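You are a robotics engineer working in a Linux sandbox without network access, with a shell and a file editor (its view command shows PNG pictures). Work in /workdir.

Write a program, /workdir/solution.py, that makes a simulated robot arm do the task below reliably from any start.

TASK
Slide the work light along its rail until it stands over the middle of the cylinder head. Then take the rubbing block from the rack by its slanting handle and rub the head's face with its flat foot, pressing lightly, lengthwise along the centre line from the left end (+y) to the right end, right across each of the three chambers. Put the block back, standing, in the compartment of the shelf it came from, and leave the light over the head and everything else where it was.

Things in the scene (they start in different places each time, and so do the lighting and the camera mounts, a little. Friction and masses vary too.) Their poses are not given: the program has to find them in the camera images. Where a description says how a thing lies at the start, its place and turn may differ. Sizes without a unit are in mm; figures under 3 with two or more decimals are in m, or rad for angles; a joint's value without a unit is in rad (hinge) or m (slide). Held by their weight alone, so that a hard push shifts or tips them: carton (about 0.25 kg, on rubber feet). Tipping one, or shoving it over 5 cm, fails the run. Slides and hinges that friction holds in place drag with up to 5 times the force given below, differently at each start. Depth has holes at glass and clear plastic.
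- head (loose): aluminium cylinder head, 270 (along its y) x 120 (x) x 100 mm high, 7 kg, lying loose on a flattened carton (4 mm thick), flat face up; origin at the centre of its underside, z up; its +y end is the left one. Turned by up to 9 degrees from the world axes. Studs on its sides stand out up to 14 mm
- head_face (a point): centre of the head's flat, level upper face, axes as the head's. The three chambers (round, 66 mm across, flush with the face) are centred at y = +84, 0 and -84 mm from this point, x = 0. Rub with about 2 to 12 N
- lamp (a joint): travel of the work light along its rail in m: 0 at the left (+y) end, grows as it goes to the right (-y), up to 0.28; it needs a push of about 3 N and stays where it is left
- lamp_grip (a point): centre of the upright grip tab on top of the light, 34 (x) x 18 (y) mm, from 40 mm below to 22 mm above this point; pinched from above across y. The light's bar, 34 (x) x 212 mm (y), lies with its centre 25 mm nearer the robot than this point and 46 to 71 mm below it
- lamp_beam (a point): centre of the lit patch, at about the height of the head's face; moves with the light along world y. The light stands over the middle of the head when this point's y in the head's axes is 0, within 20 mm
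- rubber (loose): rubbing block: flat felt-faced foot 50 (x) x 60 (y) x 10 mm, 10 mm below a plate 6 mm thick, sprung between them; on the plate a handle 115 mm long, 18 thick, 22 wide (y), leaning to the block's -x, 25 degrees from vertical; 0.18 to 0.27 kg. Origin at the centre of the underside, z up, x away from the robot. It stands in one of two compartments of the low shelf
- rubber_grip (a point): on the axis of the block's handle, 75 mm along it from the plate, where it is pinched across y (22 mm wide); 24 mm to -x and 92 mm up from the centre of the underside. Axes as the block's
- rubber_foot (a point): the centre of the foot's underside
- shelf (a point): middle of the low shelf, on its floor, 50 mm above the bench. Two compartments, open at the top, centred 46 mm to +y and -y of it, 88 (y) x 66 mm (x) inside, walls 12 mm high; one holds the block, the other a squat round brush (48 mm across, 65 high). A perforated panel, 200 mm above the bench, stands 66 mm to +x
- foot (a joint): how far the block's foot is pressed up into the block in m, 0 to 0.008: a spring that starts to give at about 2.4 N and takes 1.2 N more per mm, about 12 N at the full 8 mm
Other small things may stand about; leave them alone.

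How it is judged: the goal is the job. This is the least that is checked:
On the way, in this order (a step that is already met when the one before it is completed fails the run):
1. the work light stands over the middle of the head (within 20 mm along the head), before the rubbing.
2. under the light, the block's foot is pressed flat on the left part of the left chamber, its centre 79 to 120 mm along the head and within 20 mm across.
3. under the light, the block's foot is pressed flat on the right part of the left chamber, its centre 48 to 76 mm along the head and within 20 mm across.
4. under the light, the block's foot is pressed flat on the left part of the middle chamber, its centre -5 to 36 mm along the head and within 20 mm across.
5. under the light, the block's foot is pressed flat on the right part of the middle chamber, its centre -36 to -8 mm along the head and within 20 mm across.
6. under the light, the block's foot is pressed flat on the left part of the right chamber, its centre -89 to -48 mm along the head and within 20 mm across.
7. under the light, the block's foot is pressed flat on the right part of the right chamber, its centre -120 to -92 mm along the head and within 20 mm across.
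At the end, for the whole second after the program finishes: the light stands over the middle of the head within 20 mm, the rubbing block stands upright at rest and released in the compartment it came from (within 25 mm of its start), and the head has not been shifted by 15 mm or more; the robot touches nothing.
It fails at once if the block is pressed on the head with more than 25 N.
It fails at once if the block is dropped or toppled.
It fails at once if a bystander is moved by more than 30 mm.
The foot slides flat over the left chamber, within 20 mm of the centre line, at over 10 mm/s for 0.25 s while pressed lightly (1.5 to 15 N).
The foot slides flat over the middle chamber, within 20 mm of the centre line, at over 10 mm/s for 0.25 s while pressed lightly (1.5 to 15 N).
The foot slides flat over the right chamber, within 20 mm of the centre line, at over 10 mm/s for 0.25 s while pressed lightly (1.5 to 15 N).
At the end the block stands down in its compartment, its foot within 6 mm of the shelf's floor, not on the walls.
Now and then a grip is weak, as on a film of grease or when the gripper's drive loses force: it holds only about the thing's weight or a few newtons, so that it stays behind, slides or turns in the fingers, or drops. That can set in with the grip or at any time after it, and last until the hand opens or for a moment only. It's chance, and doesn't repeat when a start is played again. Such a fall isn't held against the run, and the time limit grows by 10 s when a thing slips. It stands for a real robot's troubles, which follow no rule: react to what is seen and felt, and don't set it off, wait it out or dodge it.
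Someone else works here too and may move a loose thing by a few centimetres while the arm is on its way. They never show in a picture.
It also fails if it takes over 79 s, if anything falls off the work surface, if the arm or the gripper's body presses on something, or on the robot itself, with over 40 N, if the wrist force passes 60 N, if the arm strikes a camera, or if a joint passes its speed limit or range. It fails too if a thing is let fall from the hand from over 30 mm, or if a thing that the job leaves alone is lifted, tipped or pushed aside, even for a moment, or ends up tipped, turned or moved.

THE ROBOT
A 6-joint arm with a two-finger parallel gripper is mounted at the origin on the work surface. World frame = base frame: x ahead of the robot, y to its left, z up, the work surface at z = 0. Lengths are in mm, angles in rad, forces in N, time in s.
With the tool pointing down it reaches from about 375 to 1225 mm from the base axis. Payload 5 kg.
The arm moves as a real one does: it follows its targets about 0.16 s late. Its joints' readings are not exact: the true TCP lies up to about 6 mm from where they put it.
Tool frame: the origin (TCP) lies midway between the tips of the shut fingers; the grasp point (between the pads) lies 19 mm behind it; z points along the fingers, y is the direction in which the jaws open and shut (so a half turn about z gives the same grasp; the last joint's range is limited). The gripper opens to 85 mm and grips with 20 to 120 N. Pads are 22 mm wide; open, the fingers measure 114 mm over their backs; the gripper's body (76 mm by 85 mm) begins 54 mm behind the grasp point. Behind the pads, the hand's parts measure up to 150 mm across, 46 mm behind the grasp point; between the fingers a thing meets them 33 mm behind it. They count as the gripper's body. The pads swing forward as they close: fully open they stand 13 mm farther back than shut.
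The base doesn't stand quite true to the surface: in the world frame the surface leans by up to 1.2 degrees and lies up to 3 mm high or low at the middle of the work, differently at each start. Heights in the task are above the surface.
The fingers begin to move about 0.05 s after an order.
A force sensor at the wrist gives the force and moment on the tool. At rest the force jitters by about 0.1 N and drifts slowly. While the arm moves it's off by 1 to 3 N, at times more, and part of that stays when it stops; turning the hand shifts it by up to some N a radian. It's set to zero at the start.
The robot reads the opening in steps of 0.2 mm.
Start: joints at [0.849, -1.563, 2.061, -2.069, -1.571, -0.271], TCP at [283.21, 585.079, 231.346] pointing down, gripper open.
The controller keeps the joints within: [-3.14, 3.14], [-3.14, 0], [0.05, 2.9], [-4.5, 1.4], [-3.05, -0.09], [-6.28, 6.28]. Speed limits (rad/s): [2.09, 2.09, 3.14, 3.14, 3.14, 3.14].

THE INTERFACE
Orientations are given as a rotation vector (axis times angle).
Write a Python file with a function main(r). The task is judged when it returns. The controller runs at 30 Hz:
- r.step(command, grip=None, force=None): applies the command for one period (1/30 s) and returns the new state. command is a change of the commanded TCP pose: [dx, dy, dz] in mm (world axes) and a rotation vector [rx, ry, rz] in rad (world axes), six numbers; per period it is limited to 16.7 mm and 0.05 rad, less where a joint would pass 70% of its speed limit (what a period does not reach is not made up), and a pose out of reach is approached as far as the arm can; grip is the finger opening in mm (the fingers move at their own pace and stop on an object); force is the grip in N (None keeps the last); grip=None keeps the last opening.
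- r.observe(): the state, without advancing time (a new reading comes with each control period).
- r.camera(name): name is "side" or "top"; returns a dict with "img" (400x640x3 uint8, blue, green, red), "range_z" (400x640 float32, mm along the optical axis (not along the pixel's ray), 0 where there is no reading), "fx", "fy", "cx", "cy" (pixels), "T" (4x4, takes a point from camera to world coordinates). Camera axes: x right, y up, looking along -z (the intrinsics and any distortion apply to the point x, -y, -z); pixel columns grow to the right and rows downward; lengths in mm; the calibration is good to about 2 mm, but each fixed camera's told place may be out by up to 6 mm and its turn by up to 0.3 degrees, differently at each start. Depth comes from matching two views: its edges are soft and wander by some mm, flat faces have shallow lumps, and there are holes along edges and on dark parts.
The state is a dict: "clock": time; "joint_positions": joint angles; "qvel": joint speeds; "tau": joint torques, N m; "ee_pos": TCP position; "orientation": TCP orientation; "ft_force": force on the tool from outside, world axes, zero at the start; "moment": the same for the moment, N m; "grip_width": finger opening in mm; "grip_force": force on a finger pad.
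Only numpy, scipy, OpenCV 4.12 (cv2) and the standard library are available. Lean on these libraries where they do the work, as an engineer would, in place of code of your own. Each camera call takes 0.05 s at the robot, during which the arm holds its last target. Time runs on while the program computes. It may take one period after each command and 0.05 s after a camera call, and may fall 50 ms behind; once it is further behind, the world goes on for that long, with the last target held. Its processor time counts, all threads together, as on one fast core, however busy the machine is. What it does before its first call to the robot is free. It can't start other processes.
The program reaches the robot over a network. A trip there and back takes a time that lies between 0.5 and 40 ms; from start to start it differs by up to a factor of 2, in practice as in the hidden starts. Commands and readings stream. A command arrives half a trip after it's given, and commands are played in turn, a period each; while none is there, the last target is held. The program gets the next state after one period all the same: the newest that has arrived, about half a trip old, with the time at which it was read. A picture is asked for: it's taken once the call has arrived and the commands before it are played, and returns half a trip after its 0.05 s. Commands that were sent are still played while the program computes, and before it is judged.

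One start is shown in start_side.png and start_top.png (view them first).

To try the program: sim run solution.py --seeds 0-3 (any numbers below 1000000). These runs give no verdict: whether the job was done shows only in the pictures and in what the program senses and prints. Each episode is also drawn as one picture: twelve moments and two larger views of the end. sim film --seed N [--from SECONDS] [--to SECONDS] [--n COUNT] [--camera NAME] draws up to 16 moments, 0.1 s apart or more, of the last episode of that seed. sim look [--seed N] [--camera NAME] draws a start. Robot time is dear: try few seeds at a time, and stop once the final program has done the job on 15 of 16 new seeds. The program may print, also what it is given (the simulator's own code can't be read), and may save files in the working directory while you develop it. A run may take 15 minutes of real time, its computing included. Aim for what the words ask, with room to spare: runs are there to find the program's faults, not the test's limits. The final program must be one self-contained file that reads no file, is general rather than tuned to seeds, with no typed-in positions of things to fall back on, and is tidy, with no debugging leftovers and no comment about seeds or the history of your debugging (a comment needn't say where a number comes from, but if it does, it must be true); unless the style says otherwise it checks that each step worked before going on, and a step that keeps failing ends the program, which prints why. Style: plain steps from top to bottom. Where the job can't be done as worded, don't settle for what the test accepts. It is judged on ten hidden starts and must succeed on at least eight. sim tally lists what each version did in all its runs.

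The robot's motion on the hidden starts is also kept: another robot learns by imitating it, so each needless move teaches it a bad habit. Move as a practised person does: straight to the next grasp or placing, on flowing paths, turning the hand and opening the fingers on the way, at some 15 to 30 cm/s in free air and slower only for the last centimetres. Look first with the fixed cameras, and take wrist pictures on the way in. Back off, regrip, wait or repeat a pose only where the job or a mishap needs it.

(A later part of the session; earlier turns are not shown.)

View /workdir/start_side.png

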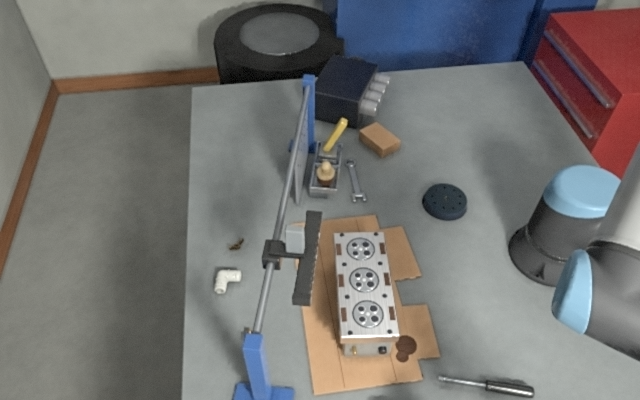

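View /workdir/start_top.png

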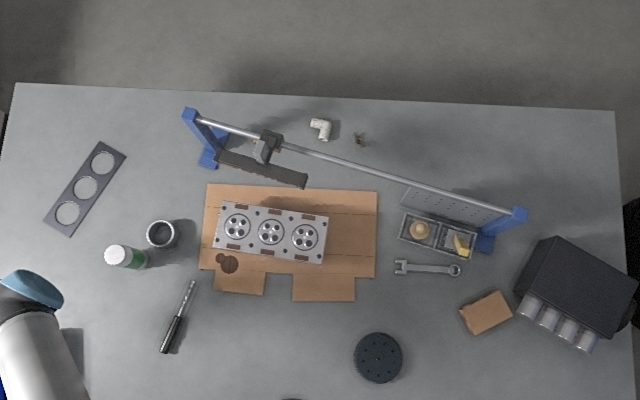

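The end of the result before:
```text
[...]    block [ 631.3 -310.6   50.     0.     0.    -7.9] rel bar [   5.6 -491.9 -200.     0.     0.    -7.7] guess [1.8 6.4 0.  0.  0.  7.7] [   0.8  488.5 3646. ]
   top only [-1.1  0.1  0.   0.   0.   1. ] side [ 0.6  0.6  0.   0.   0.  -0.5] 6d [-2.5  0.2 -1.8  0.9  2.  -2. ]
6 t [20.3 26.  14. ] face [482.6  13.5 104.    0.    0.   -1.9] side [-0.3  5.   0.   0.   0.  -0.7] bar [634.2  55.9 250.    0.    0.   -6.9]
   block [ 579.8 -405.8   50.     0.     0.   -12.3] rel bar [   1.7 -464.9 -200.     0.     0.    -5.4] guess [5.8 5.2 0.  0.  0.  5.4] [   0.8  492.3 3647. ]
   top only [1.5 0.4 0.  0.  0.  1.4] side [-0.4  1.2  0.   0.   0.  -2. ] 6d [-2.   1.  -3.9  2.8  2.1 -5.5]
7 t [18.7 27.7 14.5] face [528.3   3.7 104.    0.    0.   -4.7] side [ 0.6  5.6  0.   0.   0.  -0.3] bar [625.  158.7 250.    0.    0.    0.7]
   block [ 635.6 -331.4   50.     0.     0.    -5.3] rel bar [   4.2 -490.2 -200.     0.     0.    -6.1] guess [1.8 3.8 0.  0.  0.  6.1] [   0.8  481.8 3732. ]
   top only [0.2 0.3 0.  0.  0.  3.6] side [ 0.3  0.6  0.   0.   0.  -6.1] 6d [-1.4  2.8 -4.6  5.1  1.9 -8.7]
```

```bash
cd /workdir; cat > p2.py <<'E'


# ---------------------------------------------------------------- moving

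FAST, SLOW, TURN = 270, 90, 0.9         # mm/s in free air and near things; rad/s
HAND_LEAN = np.radians(16)
TAB_GRASP = TAB @ pose((0, 0, 3)) @ DOWN @ pose((0, 0, PAD_BACK))
HANDLE_GRASP = HANDLE_BASE @ pose((0, 0, 88), (0, LEAN - HAND_LEAN, 0)) @ DOWN @ pose((0, 0, PAD_BACK))
BEAM_REACH = 140
RUB_END, RUB_FORCE, RUB_SPEED = 106, 6.5, 80


def back(tool, distance):
    return tool @ pose((0, 0, -distance))


class Arm:
    def __init__(self, r, bench):
        self.r, self.bench = r, bench
        self.state = r.observe()
        self.sent = pose(self.state["ee_pos"], self.state["orientation"])

    @property
    def goal(self):
        return inv(self.bench) @ self.sent

    @property
    def tool(self):
        return inv(self.bench) @ pose(self.state["ee_pos"], self.state["orientation"])

    @property
    def force(self):
        return self.state["ft_force"] @ self.bench[:3, :3]

    def step(self, T, grip=None, force=None):
        T = self.bench @ T
        command = np.r_[T[:3, 3] - self.sent[:3, 3], rotvec_of(T @ inv(self.sent))]
        self.state, self.sent = self.r.step(command, grip, force), T

    def hold(self, seconds, grip=None, force=None):
        for _ in range(round(seconds / DT)):
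            self.step(self.goal, grip, force)

    def plan(self, *legs):
        """One pose per period through the legs (pose, speed), corners and ends rounded."""
        start = self.goal
        knots, times = [np.r_[start[:3, 3], 0, 0, 0]], [0]
        for T, speed in legs:
            knots.append(np.r_[T[:3, 3], rotvec_of(T @ inv(start))])
            change = knots[-1] - knots[-2]
            times.append(times[-1] + max(np.linalg.norm(change[:3]) / speed, np.linalg.norm(change[3:]) / TURN, 1e-3))
        t = np.arange(-4 * DT, times[-1] + 6 * DT, DT)
        path = np.column_stack([np.interp(t, times, column) for column in np.transpose(knots)])
        window = np.hanning(13)
        path = ndimage.convolve1d(path, window / window.sum(), axis=0, mode="nearest")
        return [pose(x[:3], x[3:]) @ pose(rotvec=rotvec_of(start)) for x in path]

    def follow(self, path, grip=None):
        for T in path:
            self.step(T, grip)

    def move(self, *legs, grip=None):
        self.follow(self.plan(*legs), grip)


def bend(path, shift):
    ramp = np.sin(np.pi / 2 * np.clip(np.linspace(0, 1.6, len(path)), 0, 1)) ** 2
    return [pose(k * shift) @ T for k, T in zip(ramp, path)]


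def light_travel(bar, face):
    along = (inv(face) @ bar)[1, 1]
    under, ahead = (-(inv(face) @ bar @ pose((-d, 0, 0)))[1, 3] / along for d in (0, BEAM_REACH))
    return ahead + np.clip((under - ahead) / 2, -12, 12)


def main(r):
    f=lambda T:None if T is None else np.r_[T[:3,3],np.degrees(rotvec_of(T))].round(1)
    top, side = Camera(r, "top"), Camera(r, "side")
    arm = Arm(r, calibrate(top, side))
    face, bar = find_face(top), find_bar(top)
    bias = inv(fit_slab(side, face, FACE_SIZE)) @ face
    block, colour = find_handle(top, bar)
    block = fit_block([top, side], colour, block, (0, 1))
    print('face',f(face),'bar',f(bar),'block',f(block))

    grasp = bar @ TAB_GRASP
    arm.move((bar @ pose((-50, 60, 0)) @ TAB_GRASP @ pose((0,0,-75)), FAST), (back(grasp, 50), FAST), (grasp, 130), grip=50)
    arm.hold(0.1, 36, 20)
    side.look(); arm.state = r.observe()
    e = see_wrist(side, arm.tool); print('wrist', e, 'face', f(inv(face)@fit_slab(side, face, FACE_SIZE) @ bias))
    arm.bench = arm.bench @ pose(-e)
    travel = light_travel(bar, face)
    arm.move((bar @ pose((0, 3 * np.sign(travel), 0)) @ TAB_GRASP, SLOW), grip=0)
    arm.hold(0.1)
    bar = bar @ pose((0, travel, 0))
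    zero = None
    give = np.zeros(3)
    for T in arm.plan((bar @ TAB_GRASP, 150)):
        push = arm.force @ bar[:3, :3]
        give += bar[:3, :3] @ (push * (1, 0, 1)) * 0.15 * DT
        arm.step(pose(give) @ T)
    arm.hold(0.13)
    arm.hold(0.2, 50)
    grasp = block @ HANDLE_GRASP
    path = arm.plan((back(arm.goal, 60), 200), (back(grasp, 140), FAST), (back(grasp, 45), 220), (grasp, SLOW))
    arm.follow(path[:-28])
    side.look()
    seen = fit_block([side], colour, block, (0, 1)); print('block again', f(seen), DBG[-1])
    arm.follow(path[-28:])
    arm.hold(0.17)
    side.look(); arm.state = r.observe();print('wrist2', see_wrist(side, arm.tool))
    top.look()
    print('face',f(fit_slab(top,face,FACE_SIZE)),'bar',f(inv(bar)@fit_slab(top,bar,BAR_SIZE,False)))
    arm.hold(0.6, 0, 80)
    home = block
    start = face @ pose((0, RUB_END, 0))
    over = lambda T: standing(T[0,3],T[1,3],FACE_Z+28,yaw_of(T))
    arm.move((raised(home, 25) @ HANDLE_GRASP, 120), (over(home@pose((-20,0,0))) @ HANDLE_GRASP, 200), (over(start@pose((0,-40,0))) @ HANDLE_GRASP, FAST), (raised(start, 8) @ HANDLE_GRASP, 150))
    arm.hold(0.1)
    side.look(); arm.state = r.observe();print('wrist3', see_wrist(side, arm.tool))
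    held=arm.tool@inv(HANDLE_GRASP)
    seen=fit_block([side],colour,held,(0,2,4),arm.tool);print('inhand',None if seen is None else f(inv(held)@seen),DBG[-1])
    zero = arm.force[2]
    for i in range(60):
        load = arm.force[2] - zero
        if load > RUB_FORCE - 2.5: break
        arm.step(raised(arm.goal, -2.8 * (RUB_FORCE - load) * DT))
    print('pressed', f(inv(face) @ arm.tool @ inv(HANDLE_GRASP)))
    dz = 0
    end = face @ pose((0, -RUB_END, 0))
    for T in arm.plan((raised(end, (arm.goal @ inv(HANDLE_GRASP))[2,3]-FACE_Z) @ HANDLE_GRASP, RUB_SPEED)):
        dz -= 1.0 * (RUB_FORCE - (arm.force[2] - zero)) * DT
        arm.step(raised(T, dz))
    print('end', f(inv(face) @ arm.tool @ inv(HANDLE_GRASP)))
    arm.move((over(end) @ HANDLE_GRASP, 120), (over(home@pose((-20,0,0))) @ HANDLE_GRASP, FAST), (raised(home, 35) @ HANDLE_GRASP, 180), (raised(home, -1) @ HANDLE_GRASP, 60))
    arm.hold(0.2)
    arm.hold(0.35, 50)
    arm.move((back(arm.goal, 110), 180))
    arm.hold(0.2)
    side.look();top.look()
    print('final',f(inv(home)@fit_block([top,side],colour,home,(0,1,2))),DBG[-1])
E
cat > rec.py <<'E'


_main = main
class _Rec:
    def __init__(s, r): s.r=r; s.log=[]; s.pics=[]; s.g=None
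    def observe(s): return s.r.observe()
    def camera(s, n):
        c=s.r.camera(n); s.pics.append((n,c,s.r.observe())); return c
    def step(s, c, grip=None, force=None):
        st=s.r.step(c,grip,force); s.log.append((np.array(c),grip,st)); return st
def main(r):
    import pickle,traceback
    np.set_printoptions(precision=1,suppress=True,linewidth=200)
    q=_Rec(r)
    try: _main(q)
    except Exception: print(traceback.format_exc())
    name='data/r_%d.pkl'%(abs(q.pics[0][1]['T'][0,3])*100); print(name)
    pickle.dump((q.log,q.pics),open(name,'wb'))
E
cat p1.py p2.py rec.py > dev.py; sim run dev.py --seeds 0-3
```

```text
seed 0: stopped at 4.01 s: the force at the wrist passed 60 N (4.01 s, 0.07 s of it while the program computed)
  peaks (forces smoothed over 0.04 s; joint_speed as a share of its limit): {'wrist_N': 60.15, 'joint_speed': 0.23}
  printed:
    face [489.8   2.8 104.    0.    0.   -8.7] bar [611.3  97.9 250.    0.    0.   -4.3] block [ 592.2 -274.2   50.     0.     0.    -4.3]
    wrist [1.7 0.1 5. ] face [ 0.1 -0.1  0.   0.   0.  -0.5]
seed 1: ran (21.06 s, 0.07 s of it while the program computed)
  peaks (forces smoothed over 0.04 s; joint_speed as a share of its limit): {'wrist_N': 36.22, 'joint_speed': 0.34}
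  printed:
    face [422.2  -4.5 104.    0.    0.   -8.4] bar [607.7 180.9 250.    0.    0.   -0.4] block [ 612.9 -233.1   50.     0.     0.    -0.4]
    wrist [-1.9  4.2 -8.7] face [-0.2  0.4  0.   0.   0.  -0.1]
    block again [ 615.  -231.4   50.     0.     0.    -0.4] (np.float64(0.8935122796746591), np.float32(121.15827), 1357)
    wrist2 [-4.2 -1.7  2.1]
    face [422.   -5.8 104.    0.    0.   -7.2] bar [ 1.5 -1.2  0.   0.   0.  -0. ]
    wrist3 [-1.8 -2.4  4.5]
    inhand [ 0.4  0.   8.3 -0.  -2.6 -0. ] (np.float64(0.8758069515902743), np.float32(214.29329), 2332)
    pressed [ -0.1 106.   -1.8   0.    0.   -0. ]
    end [   0.3 -103.    -3.8   -0.    -0.    -0. ]
    final [ 0.6 -2.7 -5.7  0.   0.  -0. ] (np.float64(0.7912575420929522), np.float32(135.47414), 1782)
    data/r_33845.pkl
seed 2: ran (21.79 s, 0.07 s of it while the program computed)
  peaks (forces smoothed over 0.04 s; joint_speed as a share of its limit): {'wrist_N': 46.81, 'joint_speed': 0.28}
  printed:
    face [476.8 -20.1 104.    0.    0.    4.3] bar [631.8  57.5 250.    0.    0.   -9. ] block [ 566.6 -395.3   50.     0.     0.    -9. ]
    wrist [5.2 4.4 6.2] face [0.8 0.7 0.  0.  0.  0.1]
    block again [ 567.8 -392.7   50.     0.     0.    -9. ] (np.float64(0.850342270929114), np.float32(306.91272), 1845)
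    wrist2 [ 1.3 -1.3 -1.5]
    face [475.9 -19.1 104.    0.    0.    4.5] bar [1.2 0.7 0.  0.  0.  0. ]
    wrist3 [-4.1 -0.3 -0. ]
    inhand [ 0.1  0.   4.2  0.  -1.5 -0. ] (np.float64(0.8603350255507013), np.float32(238.59113), 2236)
    pressed [ -0.1 106.   -0.7   0.    0.    0. ]
    end [   0.3 -103.1   -2.7   -0.    -0.    -0. ]
    final [ 1.3  1.1 -4.9  0.   0.   0. ] (np.float64(0.830242749095385), np.float32(368.97806), 2703)
    data/r_32329.pkl
seed 3: ran (21.37 s, 0.07 s of it while the program computed)
  peaks (forces smoothed over 0.04 s; joint_speed as a share of its limit): {'wrist_N': 49.36, 'joint_speed': 0.31}
  printed:
    face [445.6  39.6 104.    0.    0.    0.5] bar [616.4 161.9 250.    0.    0.    0. ] block [ 619.3 -309.6   50.     0.     0.     0. ]
    wrist [-1.   1.9  7.7] face [-0.9  0.2  0.   0.   0.   0. ]
    block again [ 620.2 -304.4   50.     0.     0.     0. ] (np.float64(0.7936340378020511), np.float32(327.5008), 2166)
    wrist2 [-2.6  1.6  1.7]
    face [446.1  39.3 104.    0.    0.    0.4] bar [3.  0.7 0.  0.  0.  0. ]
    wrist3 [-2.1 -1.6 -0.5]
    inhand [ 1.4  0.   3.8 -0.  -1.7  0. ] (np.float64(0.8677102778857507), np.float32(286.08707), 2605)
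    pressed [ -0.1 106.    0.7   0.    0.    0. ]
    end [   0.4 -103.3   -2.1   -0.    -0.    -0. ]
    final [ 1.  -1.7 -8.9  0.   0.   0. ] (np.float64(0.7976002763038494), np.float32(384.15973), 2838)
    data/r_31470.pkl
seed 0 drawn, picture: /workdir/pics/film_14_0.png
seed 1 drawn, picture: /workdir/pics/film_14_1.png
seed 2 drawn, picture: /workdir/pics/film_14_2.png
seed 3 drawn, picture: /workdir/pics/film_14_3.png
4 run
```

```bash
cd /workdir; cat > pl.py <<'E'
import sys,pickle,numpy as np
np.set_printoptions(precision=2,suppress=True,linewidth=220)
log,pics=pickle.load(open(sys.argv[1],'rb'));a,b,k=map(float,sys.argv[2:5])
for c,g,s in [l for l in log if a<=l[2]['clock']<=b][::int(k)]:
    print('%5.2f'%s['clock'],'c',' '.join('%5.1f'%x for x in c[:3]*30),'p',' '.join('%6.1f'%x for x in s['ee_pos']),'F',' '.join('%5.1f'%x for x in s['ft_force']),'M',' '.join('%5.2f'%x for x in s['moment']),g,'%.1f %.0f'%(s['grip_width'],s['grip_force']))
E
python3 pl.py data/r_31470.pkl 3.0 6.3 2; echo; python3 pl.py data/r_32329.pkl 3.2 5.6 2; echo;  python3 pl.py data/r_31470.pkl 8.6 22 4
```

View /workdir/pics/film_14_1.png

```text
 3.00 c   0.1   0.0  -6.8 p  635.6  161.4  291.5 F  -0.2  -0.9  -1.1 M -0.02  0.02 -0.01 50 50.0 0
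 3.07 c   0.0   0.0   0.0 p  635.6  161.3  287.4 F  -0.2  -1.1  -0.5 M -0.02  0.03 -0.00 36 50.0 0
 3.13 c   0.0   0.0   0.0 p  635.7  161.3  285.3 F  -0.0  -0.9  -0.7 M -0.01  0.02 -0.01 36 46.4 0
 3.27 c   0.6  -2.5  -4.0 p  635.8  161.3  284.1 F   0.4  -0.9  -0.0 M -0.03  0.03 -0.00 0 36.0 0
 3.33 c   2.9 -12.1 -18.8 p  635.9  161.3  283.9 F   0.2  -1.0  -0.1 M -0.01  0.03 -0.00 0 27.7 0
 3.40 c   5.2 -21.7 -34.0 p  636.0  161.0  283.7 F  -7.7 -11.5  14.5 M -1.70  2.08  0.09 0 17.8 14
 3.47 c   5.2 -21.9 -34.3 p  636.1  160.7  283.6 F -25.8   4.7  31.4 M  1.89  6.76  0.26 0 17.8 25
 3.53 c   3.0 -12.5 -19.5 p  636.5  160.3  283.1 F -27.4   8.2  40.0 M  2.84  7.19  0.38 0 17.8 25
 3.60 c   0.7  -2.8  -4.3 p  637.2  159.2  282.0 F -22.9   8.0  42.6 M  2.79  5.89  0.40 0 17.8 25
 3.67 c   0.0  -0.0  -0.0 p  637.9  158.2  280.9 F -19.9   7.8  44.1 M  2.77  5.13  0.39 0 17.8 26
 3.73 c   0.0   0.0   0.0 p  638.2  157.6  280.3 F -18.7   7.7  44.7 M  2.79  4.85  0.38 None 17.8 26
 3.80 c  -2.7  -1.7   6.7 p  638.4  157.3  280.0 F -18.4   8.0  44.7 M  2.79  4.78  0.39 None 17.8 26
 3.87 c  -2.7 -20.4   6.7 p  638.5  157.2  279.9 F -18.7   8.2  44.9 M  2.80  4.74  0.39 None 17.8 26
 3.93 c  -2.4 -62.5   6.2 p  638.4  156.9  279.9 F -12.4   8.6  38.7 M  2.84  3.22  0.37 None 17.8 25
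 4.00 c  -1.2 -110.8   4.9 p  638.4  155.9  280.0 F  -4.0   9.0  30.4 M  2.93  1.03  0.37 None 17.8 24
 4.07 c   0.1 -142.1   3.6 p  638.3  153.0  280.0 F   3.8   9.2  22.4 M  2.97 -0.99  0.34 None 17.8 23
 4.13 c   1.1 -150.0   2.6 p  638.3  147.7  280.0 F   9.1   9.5  16.2 M  2.98 -2.37  0.32 None 17.8 22
 4.20 c   1.7 -150.0   1.8 p  638.2  140.1  280.0 F  12.2   9.3  12.7 M  2.92 -3.03  0.31 None 17.8 22
 4.27 c   2.0 -150.0   1.4 p  638.2  131.2  280.0 F  12.6   9.2  10.5 M  2.88 -3.17  0.30 None 17.8 22
 4.33 c   1.9 -150.0   1.2 p  638.2  121.6  280.0 F  10.6   8.0   9.1 M  2.85 -3.01  0.30 None 17.8 21
 4.40 c   1.7 -150.0   1.1 p  638.2  111.8  279.9 F  10.0   8.8   9.5 M  2.84 -2.68  0.28 None 17.8 21
 4.47 c   1.4 -150.0   1.1 p  638.2  101.9  279.9 F   8.4   9.1   9.3 M  2.84 -2.32  0.28 None 17.8 21
 4.53 c   1.2 -150.0   1.0 p  638.2   91.9  279.9 F   6.3   9.1   8.2 M  2.83 -1.99  0.28 None 17.8 21
 4.60 c   1.1 -146.2   1.0 p  638.2   81.9  279.8 F   5.8   9.0   8.4 M  2.82 -1.73  0.28 None 17.8 21
 4.67 c   0.8 -123.3   0.9 p  638.2   71.9  279.7 F   5.1   8.7   7.7 M  2.79 -1.50  0.26 None 17.8 21
 4.73 c   0.8 -79.1   1.1 p  638.2   62.2  279.7 F   4.3   8.5   6.7 M  2.74 -1.35  0.26 None 17.8 21
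 4.80 c   0.6 -32.9   0.9 p  638.1   53.5  279.7 F   3.9   7.8   5.4 M  2.63 -1.31  0.27 None 17.8 21
 4.87 c   0.6  -5.8   0.8 p  638.1   46.7  279.6 F   4.0   7.9   5.2 M  2.54 -1.37  0.27 None 17.8 21
 4.93 c   0.0   0.0   0.0 p  638.1   42.4  279.6 F   4.6   7.4   4.3 M  2.52 -1.48  0.27 None 17.8 21
 5.00 c   0.0   0.0   0.0 p  638.1   40.1  279.6 F   4.7   7.6   3.5 M  2.56 -1.57  0.25 None 17.8 21
 5.07 c   0.0   0.0   0.0 p  638.1   39.2  279.6 F   5.6   7.7   3.8 M  2.60 -1.65  0.26 50 17.8 21
 5.13 c   0.0   0.0   0.0 p  637.9   38.6  279.4 F   0.7  -1.3  -0.4 M -0.07  0.01  0.00 50 21.4 0
 5.20 c   0.0   0.0   0.0 p  637.5   38.2  279.1 F   0.1  -0.9  -0.5 M -0.03  0.04 -0.00 50 31.1 0
 5.27 c  -0.0  -0.0   2.2 p  637.5   38.1  279.0 F   0.3  -0.7  -0.5 M -0.02  0.03  0.01 None 41.0 0
 5.33 c  -0.5  -0.1  27.2 p  637.5   38.1  279.0 F   0.4  -0.5  -0.3 M -0.03  0.03 -0.00 None 49.5 0
 5.40 c  -1.6  -0.2  83.3 p  637.4   38.1  279.2 F   0.2  -0.6  -0.5 M -0.01  0.03  0.00 None 50.0 0
 5.47 c  -2.9  -0.3 147.7 p  637.3   38.1  280.4 F   0.1  -0.5  -1.2 M -0.03  0.03 -0.00 None 50.0 0
 5.53 c  -3.7  -0.4 189.4 p  637.2   38.1  284.0 F   0.2  -0.5  -1.6 M -0.02  0.03 -0.01 None 50.0 0
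 5.60 c  -7.0 -14.0 186.5 p  637.0   38.1  291.0 F   0.2  -0.9  -1.4 M -0.02  0.04 -0.01 None 50.0 0
 5.67 c -19.0 -67.4 133.3 p  636.9   38.0  301.0 F   0.0  -0.6  -0.2 M  0.00  0.03  0.01 None 50.0 0
 5.73 c -37.6 -150.1  51.1 p  636.7   37.1  312.2 F  -0.0  -0.1   1.0 M  0.07 -0.01 -0.01 None 50.0 0
 5.80 c -53.8 -222.0 -20.5 p  636.0   34.0  322.2 F   0.5   0.5   0.6 M  0.14 -0.04 -0.01 None 50.0 0
 5.87 c -61.0 -254.1 -52.4 p  634.3   27.0  328.7 F   0.7   1.4   1.3 M  0.18 -0.02 -0.00 None 50.0 0
 5.93 c -61.7 -257.0 -55.3 p  631.6   15.9  330.9 F   0.6   1.2   1.3 M  0.13  0.02 -0.01 None 50.0 0
 6.00 c -61.7 -257.0 -55.3 p  628.1    1.6  330.0 F  -0.7  -0.2  -0.1 M  0.06  0.06  0.01 None 50.0 0
 6.07 c -61.7 -257.0 -55.3 p  624.2  -14.3  327.3 F   0.1  -1.2   0.2 M -0.00  0.10 -0.01 None 50.0 0
 6.13 c -61.7 -257.0 -55.3 p  620.2  -31.0  324.0 F   0.5  -1.5  -0.0 M -0.02  0.14 -0.00 None 50.0 0
 6.20 c -61.7 -257.0 -55.3 p  616.1  -47.9  320.5 F  -0.3  -1.7   0.1 M -0.03  0.17 -0.01 None 50.0 0
 6.27 c -61.7 -257.0 -55.3 p  612.1  -65.0  316.8 F  -0.3   0.3  -0.3 M -0.04  0.20 -0.00 None 50.0 0

 3.23 c   0.7   1.5 -96.7 p  653.6   49.9  310.8 F  -0.6  -1.4  -0.0 M -0.08 -0.04 -0.02 50 50.0 0
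 3.29 c   0.4   0.8 -55.1 p  654.0   49.4  302.6 F  -0.5  -1.1  -0.5 M -0.05 -0.02 -0.01 50 50.0 0
 3.36 c   0.1   0.3 -18.4 p  654.2   49.3  295.3 F  -0.8  -0.8  -0.2 M -0.04 -0.02 -0.01 50 50.0 0
 3.42 c   0.0   0.0  -1.7 p  654.2   49.3  289.7 F  -1.0  -0.8  -0.6 M -0.04  0.00 -0.01 50 50.0 0
 3.49 c  -0.0  -0.0   0.0 p  654.2   49.4  286.3 F  -1.2  -0.8  -0.6 M -0.03 -0.01 -0.02 36 50.0 0
 3.56 c  -0.0  -0.0   0.0 p  654.2   49.4  284.7 F  -0.8  -0.7  -0.5 M -0.05 -0.01 -0.00 36 47.5 0
 3.70 c  -2.4  -3.1  -2.7 p  654.3   49.4  283.9 F  -1.0  -0.7   0.2 M -0.04  0.01 -0.01 0 36.0 0
 3.77 c -11.6 -15.1 -13.3 p  654.3   49.1  283.9 F  -7.9 -12.4   6.8 M -2.85  1.75  0.03 0 29.0 4
 3.83 c -22.9 -29.8 -26.1 p  654.4   48.7  284.1 F  -4.6 -10.1   6.9 M -2.35  0.98  0.04 0 19.1 4
 3.90 c -25.2 -32.9 -28.8 p  654.3   48.5  284.0 F   1.2   8.1  13.9 M  2.17 -0.40  0.31 0 17.8 24
 3.97 c -16.4 -21.4 -18.7 p  654.0   47.5  283.8 F   5.4   7.0  24.0 M  1.86 -1.36  0.26 0 17.8 25
 4.03 c  -5.1  -6.7  -5.9 p  653.6   45.6  283.5 F  10.0   5.6  33.2 M  1.74 -2.52  0.29 0 17.8 26
 4.10 c  -0.4  -0.5  -0.4 p  653.3   43.9  283.2 F  13.0   4.5  39.7 M  1.56 -3.58  0.34 0 17.8 27
 4.17 c   0.0   0.0  -0.0 p  653.0   42.7  283.1 F  14.6   4.3  43.0 M  1.41 -4.22  0.34 None 17.8 27
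 4.23 c   1.9  -2.1   6.5 p  652.9   42.1  283.0 F  15.8   4.3  43.5 M  1.46 -4.64  0.33 None 17.8 27
 4.30 c  -0.9 -20.6   6.2 p  652.8   41.8  282.9 F  17.1   4.2  43.1 M  1.46 -4.85  0.32 None 17.8 27
 4.37 c  -7.2 -62.2   5.2 p  652.8   41.6  283.0 F  18.9   4.3  39.8 M  1.42 -5.32  0.29 None 17.8 27
 4.43 c -14.5 -110.0   3.8 p  652.7   40.7  283.0 F  21.0   4.8  35.5 M  1.43 -5.90  0.29 None 17.8 26
 4.50 c -19.1 -140.9   2.7 p  652.3   38.2  283.0 F  21.8   5.9  31.9 M  1.48 -6.27  0.26 None 17.8 26
 4.57 c -20.3 -148.7   2.1 p  651.5   33.2  283.0 F  22.5   5.6  28.5 M  1.52 -6.27  0.26 None 17.8 25
 4.63 c -20.3 -148.7   1.7 p  650.4   26.0  283.0 F  20.7   5.2  27.2 M  1.58 -5.99  0.26 None 17.8 25
 4.70 c -20.5 -148.7   1.5 p  649.0   17.4  282.9 F  18.9   4.8  26.0 M  1.61 -5.54  0.27 None 17.8 25
 4.77 c -20.8 -148.6   1.4 p  647.5    8.0  282.8 F  17.5   5.7  24.3 M  1.66 -5.12  0.28 None 17.8 25
 4.83 c -20.0 -141.5   1.2 p  646.0   -1.7  282.6 F  16.1   6.0  23.2 M  1.71 -4.77  0.28 None 17.8 25
 4.90 c -15.5 -112.0   1.5 p  644.5  -11.5  282.5 F  14.0   5.5  21.7 M  1.76 -4.44  0.28 None 17.8 25
 4.97 c  -8.4 -64.9   2.1 p  643.0  -21.0  282.4 F  12.6   5.1  20.6 M  1.72 -4.20  0.28 None 17.8 24
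 5.03 c  -1.8 -22.6   2.4 p  641.7  -29.4  282.3 F  11.8   5.0  18.5 M  1.65 -4.04  0.26 None 17.8 24
 5.10 c   1.3  -2.7   2.7 p  640.7  -35.8  282.2 F  12.8   4.1  17.0 M  1.58 -4.02  0.27 None 17.8 24
 5.17 c   0.0   0.0  -0.0 p  640.0  -39.7  282.2 F  12.7   4.3  15.5 M  1.54 -4.16  0.27 None 17.8 24
 5.23 c   0.0   0.0  -0.0 p  639.7  -41.6  282.2 F  13.2   5.0  14.3 M  1.54 -4.22  0.26 None 17.8 24
 5.30 c   0.0   0.0  -0.0 p  639.6  -42.4  282.2 F  13.1   5.4  13.5 M  1.58 -4.24  0.26 50 17.8 24
 5.37 c   0.0   0.0  -0.0 p  639.2  -42.8  281.9 F  -1.7  -0.6  -0.4 M -0.12  0.09 -0.02 50 20.3 0
 5.43 c   0.0   0.0  -0.0 p  637.9  -42.8  280.4 F  -1.2  -0.2  -0.2 M -0.04  0.03 -0.01 50 29.9 0
 5.50 c  -0.0  -0.0   2.2 p  637.7  -42.8  280.1 F  -1.1  -0.6  -0.1 M -0.03  0.01 -0.02 None 39.8 0
 5.57 c  -0.2  -0.4  27.2 p  637.7  -42.8  280.0 F  -0.8  -0.6   0.0 M -0.04  0.00 -0.01 None 49.1 0

 8.60 c   0.0   0.0  -0.0 p  593.5 -311.8  129.8 F   0.0  -0.8  -0.1 M -0.04  0.60 -0.00 0 50.0 0
 8.73 c   0.0   0.0   0.0 p  593.6 -311.8  129.9 F  -0.1  -1.0  -0.2 M -0.04  0.61 -0.01 0 31.7 0
 8.87 c   0.0   0.0   0.0 p  593.6 -311.9  129.9 F  -0.4  -0.4   1.2 M  0.04  0.57  0.03 0 21.1 78
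 9.00 c   0.0   0.0   0.0 p  593.6 -311.9  129.9 F  -0.1  -0.5   1.3 M  0.01  0.58  0.04 0 21.1 78
 9.13 c   0.0   0.0   0.0 p  593.6 -311.9  130.0 F  -0.2  -0.5   1.1 M  0.01  0.57  0.02 0 21.1 78
 9.27 c  -0.6  -0.1  31.3 p  593.6 -311.9  130.0 F  -0.4  -0.4   1.3 M -0.00  0.55  0.02 None 21.1 78
 9.40 c  -4.9  -0.2 106.5 p  593.3 -311.7  131.4 F  -0.1  -0.9  -2.8 M -0.03  0.84 -0.00 None 21.1 78
 9.53 c -39.0  -0.4 156.5 p  592.9 -311.6  139.9 F   0.1  -0.9  -2.3 M -0.03  0.81  0.00 None 21.1 78
 9.67 c -68.7   1.5 184.5 p  590.3 -311.8  156.3 F   0.7  -1.2  -2.3 M -0.04  0.77  0.00 None 21.1 78
 9.80 c -78.8  92.9 117.9 p  583.7 -311.8  178.4 F   0.0  -1.0  -1.7 M -0.10  0.77 -0.01 None 21.1 78
 9.93 c -92.2 233.1  13.5 p  574.5 -306.4  199.1 F  -0.2  -3.1  -0.3 M -0.30  0.71 -0.09 None 21.1 78
10.07 c -94.1 253.1  -1.3 p  563.4 -285.9  208.9 F   0.6  -1.1  -1.5 M -0.20  0.75 -0.05 None 21.1 78
10.20 c -94.1 253.1  -1.3 p  551.1 -254.9  210.9 F  -0.2  -0.9  -1.6 M -0.07  0.80 -0.01 None 21.1 78
10.33 c -94.1 253.1  -1.3 p  538.6 -221.5  211.0 F  -0.3  -1.7  -1.9 M -0.04  0.80 -0.01 None 21.1 78
10.47 c -94.1 253.1  -1.3 p  526.0 -187.8  210.8 F  -0.2  -0.8  -2.6 M -0.04  0.81 -0.01 None 21.1 78
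10.60 c -94.1 253.1  -1.3 p  513.5 -154.1  210.7 F   0.1  -1.3  -2.1 M -0.03  0.80 -0.00 None 21.1 78
10.73 c -94.1 253.1  -1.3 p  501.0 -120.3  210.5 F   1.0  -0.7  -3.0 M -0.04  0.81 -0.01 None 21.1 78
10.87 c -94.1 253.1  -1.3 p  488.5  -86.6  210.3 F  -0.1  -1.0  -2.7 M -0.03  0.79 -0.01 None 21.1 78
11.00 c -94.1 253.1  -1.3 p  475.9  -52.8  210.0 F   1.0  -1.1  -2.4 M -0.04  0.81 -0.01 None 21.1 78
11.13 c -94.1 253.1  -1.3 p  463.4  -19.1  209.8 F   0.5  -0.7  -2.8 M -0.04  0.79 -0.02 None 21.1 78
11.27 c -94.1 253.1  -1.3 p  451.0   14.7  209.7 F  -0.2  -0.9  -2.6 M -0.04  0.79 -0.01 None 21.1 78
11.40 c -75.5 229.6 -14.3 p  438.4   48.4  209.4 F   0.2  -0.3  -3.0 M -0.01  0.81  0.01 None 21.1 78
11.53 c -18.7 158.0 -53.7 p  426.9   80.7  208.4 F  -1.0   0.3  -1.5 M  0.07  0.86  0.02 None 21.1 78
11.67 c   0.1 121.1 -60.2 p  420.1  106.9  204.2 F  -0.1  -0.4  -2.1 M  0.07  0.87  0.03 None 21.1 78
11.80 c   0.0  44.5 -22.2 p  418.1  126.3  197.0 F  -0.5   0.2  -2.7 M  0.09  0.84  0.02 None 21.1 78
11.93 c   0.0   0.7  -0.3 p  417.5  138.3  191.3 F   0.9   0.2  -2.4 M  0.11  0.82  0.04 None 21.1 78
12.13 c   0.4   0.0 -18.2 p  417.4  142.7  189.2 F   0.3  -0.7  -2.2 M -0.01  0.81 -0.01 None 21.1 78
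12.27 c   0.3   0.0 -17.4 p  417.5  143.0  188.6 F  -0.2  -0.8  -1.7 M -0.03  0.78 -0.00 None 21.1 78
12.40 c   0.4   0.0 -18.1 p  417.5  143.1  186.6 F   0.2  -0.9  -1.6 M -0.04  0.80 -0.00 None 21.1 78
12.53 c   0.4   0.0 -18.1 p  417.6  143.1  184.2 F  -0.1  -0.7  -2.0 M -0.03  0.80 -0.01 None 21.1 78
12.67 c   0.2   0.0  -9.8 p  417.7  143.1  182.0 F  -0.9  -0.7   2.1 M  0.03  0.66  0.00 None 21.1 78
12.80 c   0.2 -20.9  -0.8 p  418.0  143.0  180.2 F  -1.3  -0.5   4.0 M  0.13  0.65  0.03 None 21.1 79
12.93 c   0.6 -69.1  -0.3 p  418.2  141.9  179.7 F   0.2   1.4   4.5 M  0.53  0.25  0.14 None 21.1 79
13.07 c   0.7 -80.0   0.1 p  418.3  136.3  179.6 F  -0.1   1.2   4.6 M  0.51  0.20  0.15 None 21.1 79
13.20 c   0.7 -80.0   0.1 p  418.4  126.9  179.5 F  -0.2   0.9   4.7 M  0.46  0.20  0.14 None 21.1 79
13.33 c   0.7 -80.0  -0.1 p  418.5  116.4  179.5 F  -0.5   0.4   5.1 M  0.43  0.20  0.14 None 21.1 79
13.47 c   0.7 -80.0  -0.0 p  418.6  105.7  179.5 F   0.5   0.6   4.7 M  0.41  0.21  0.14 None 21.1 79
13.60 c   0.7 -80.0  -0.9 p  418.7   95.1  179.5 F  -0.1   0.3   3.5 M  0.40  0.21  0.13 None 21.1 79
13.73 c   0.7 -80.0  -0.2 p  418.8   84.4  179.4 F  -0.2   0.1   4.5 M  0.39  0.22  0.13 None 21.1 79
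13.87 c   0.7 -80.0  -0.0 p  418.8   73.7  179.4 F  -0.3   0.2   4.4 M  0.38  0.21  0.13 None 21.1 79
14.00 c   0.7 -80.0  -0.5 p  418.9   63.1  179.4 F  -0.5   0.9   4.8 M  0.38  0.21  0.14 None 21.1 79
14.13 c   0.7 -80.0  -0.2 p  419.0   52.4  179.3 F  -0.7   0.9   4.5 M  0.37  0.21  0.13 None 21.1 79
14.27 c   0.7 -80.0  -0.7 p  419.1   41.7  179.3 F  -0.5   0.9   4.3 M  0.35  0.20  0.14 None 21.1 79
14.40 c   0.7 -80.0  -0.1 p  419.2   31.0  179.3 F  -0.0   0.4   4.3 M  0.34  0.21  0.13 None 21.1 79
14.53 c   0.7 -80.0  -0.4 p  419.3   20.3  179.2 F  -0.1   0.7   4.4 M  0.33  0.21  0.13 None 21.1 79
14.67 c   0.7 -80.0  -0.4 p  419.4    9.7  179.2 F   0.3   0.6   4.2 M  0.33  0.21  0.14 None 21.1 79
14.80 c   0.7 -80.0  -0.6 p  419.5   -1.0  179.1 F   0.1   0.2   4.3 M  0.33  0.21  0.13 None 21.1 79
14.93 c   0.7 -80.0  -0.7 p  419.6  -11.7  179.1 F  -0.3   0.3   4.5 M  0.32  0.19  0.13 None 21.1 79
15.07 c   0.7 -80.0  -1.0 p  419.7  -22.3  179.0 F  -0.2   0.1   4.2 M  0.30  0.20  0.13 None 21.1 79
15.20 c   0.7 -80.0   0.4 p  419.8  -33.0  179.0 F   0.1   0.5   4.6 M  0.31  0.20  0.14 None 21.1 79
15.33 c   0.7 -79.5  -0.4 p  419.9  -43.7  178.9 F   0.2   0.7   3.9 M  0.31  0.22  0.13 None 21.1 79
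15.47 c   0.5 -52.9  -0.3 p  420.0  -54.3  178.9 F   0.1   0.7   4.0 M  0.28  0.20  0.12 None 21.1 79
15.60 c   0.1  -7.6  -0.3 p  420.0  -63.3  178.8 F   0.1   0.6   3.8 M  0.22  0.21  0.10 None 21.1 79
15.73 c  -0.1  -0.0   6.3 p  420.0  -67.8  178.8 F   0.5   0.1   4.2 M  0.26  0.19  0.12 None 21.1 79
15.87 c  -1.4  -0.1  70.0 p  420.0  -68.8  179.1 F   0.4   0.4   3.4 M  0.27  0.19  0.12 None 21.1 79
16.00 c   9.7 -19.1 108.9 p  419.6  -68.8  183.3 F   0.4  -0.9  -3.3 M -0.03  0.87 -0.01 None 21.1 78
16.13 c  90.9 -146.0  44.9 p  420.0  -70.0  194.3 F  -0.4  -0.1  -2.3 M  0.08  0.89  0.04 None 21.1 78
16.27 c 142.6 -226.9   3.2 p  426.4  -80.1  204.6 F  -0.5   0.8  -0.8 M  0.17  0.92  0.07 None 21.1 78
16.40 c 143.7 -228.6   2.4 p  441.0 -103.4  208.7 F  -1.3  -0.8  -1.7 M  0.04  0.83  0.03 None 21.1 78
16.53 c 143.7 -228.6   2.4 p  459.3 -132.5  209.8 F  -0.0  -0.8  -2.2 M -0.02  0.81 -0.00 None 21.1 78
16.67 c 143.7 -228.6   2.4 p  478.3 -162.7  210.2 F  -0.2  -1.3  -1.3 M -0.04  0.80 -0.01 None 21.1 78
16.80 c 143.7 -228.6   2.4 p  497.4 -193.2  210.5 F   0.7  -0.3  -3.0 M -0.05  0.80 -0.01 None 21.1 78
16.93 c 143.7 -228.6   2.4 p  516.6 -223.7  210.8 F   0.1   0.7  -1.7 M -0.05  0.81 -0.01 None 21.1 78
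17.07 c 137.3 -207.7 -12.8 p  535.7 -254.2  211.1 F  -0.2  -0.2  -1.7 M -0.04  0.80 -0.01 None 21.1 78
17.20 c  97.9 -78.6 -106.7 p  554.6 -283.6  210.5 F   0.9  -1.1  -1.6 M -0.18  0.72 -0.03 None 21.1 78
17.33 c  70.5  -1.0 -157.9 p  570.6 -303.9  203.3 F   0.7  -2.8  -1.4 M -0.28  0.69 -0.09 None 21.1 78
17.47 c  32.1   0.2 -104.3 p  582.2 -310.6  186.4 F   0.7  -1.6  -2.5 M -0.09  0.73 -0.03 None 21.1 78
17.60 c   2.2   0.1 -61.4 p  589.5 -311.6  169.0 F   0.6  -0.5  -2.7 M -0.05  0.76 -0.01 None 21.1 78
17.73 c   1.2   0.1 -60.0 p  592.2 -311.7  157.4 F   0.7  -0.6  -2.4 M -0.03  0.79 -0.00 None 21.1 78
17.87 c   1.2   0.1 -60.0 p  593.0 -311.7  148.9 F  -0.3  -0.2  -2.2 M -0.04  0.79 -0.01 None 21.1 78
18.00 c   0.9   0.1 -44.7 p  593.2 -311.7  140.8 F   0.5  -0.8  -2.0 M -0.03  0.80 -0.01 None 21.1 78
18.13 c   0.2   0.0  -8.6 p  593.3 -311.7  133.6 F   0.4  -1.3  -2.1 M -0.04  0.80 -0.01 None 21.1 78
18.27 c   0.0   0.0   0.0 p  593.4 -311.7  129.8 F  -0.3  -0.1   1.7 M  0.06  0.62  0.04 None 21.1 78
18.40 c   0.0   0.0   0.0 p  593.6 -311.9  129.1 F  -0.5  -0.2   2.6 M  0.11  0.56  0.06 None 21.1 78
18.53 c   0.0   0.0   0.0 p  593.7 -311.9  129.0 F   0.5  -0.9   0.1 M -0.05  0.59 -0.00 50 24.7 0
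18.67 c   0.0   0.0   0.0 p  593.6 -311.8  128.8 F   0.4  -0.7   0.1 M -0.02  0.61 -0.00 50 44.3 0
18.80 c  -0.6  -0.0   1.9 p  593.6 -311.8  128.8 F   0.1  -0.8   0.1 M -0.05  0.60 -0.01 None 50.0 0
18.93 c -22.1  -0.2  71.7 p  593.5 -311.8  129.0 F   0.3  -1.1  -0.2 M -0.04  0.59  0.00 None 50.0 0
19.07 c -50.2  -0.4 162.9 p  592.0 -311.7  133.2 F   0.9  -0.9  -1.2 M -0.05  0.59 -0.02 None 50.0 0
19.20 c -53.0  -0.4 172.0 p  587.5 -311.8  147.9 F   0.8  -1.0  -1.0 M -0.05  0.60  0.01 None 50.0 0
19.33 c -53.0  -0.4 172.0 p  581.2 -312.0  169.2 F   0.0  -1.1  -0.3 M -0.04  0.59 -0.01 None 50.0 0
19.47 c -47.3  -0.4 153.4 p  574.3 -312.1  191.9 F   0.3  -0.7  -0.4 M -0.04  0.60 -0.01 None 50.0 0
19.60 c -16.6  -0.1  53.8 p  567.6 -312.2  213.8 F   0.0  -0.9   0.7 M -0.04  0.61 -0.01 None 50.0 0
19.73 c  -0.2  -0.0   0.6 p  563.2 -312.3  228.5 F  -0.0  -0.9   1.1 M -0.03  0.60 -0.00 None 50.0 0
19.87 c   0.0   0.0   0.0 p  561.6 -312.2  233.2 F   0.2  -0.7   0.2 M -0.04  0.60 -0.00 None 50.0 0
```

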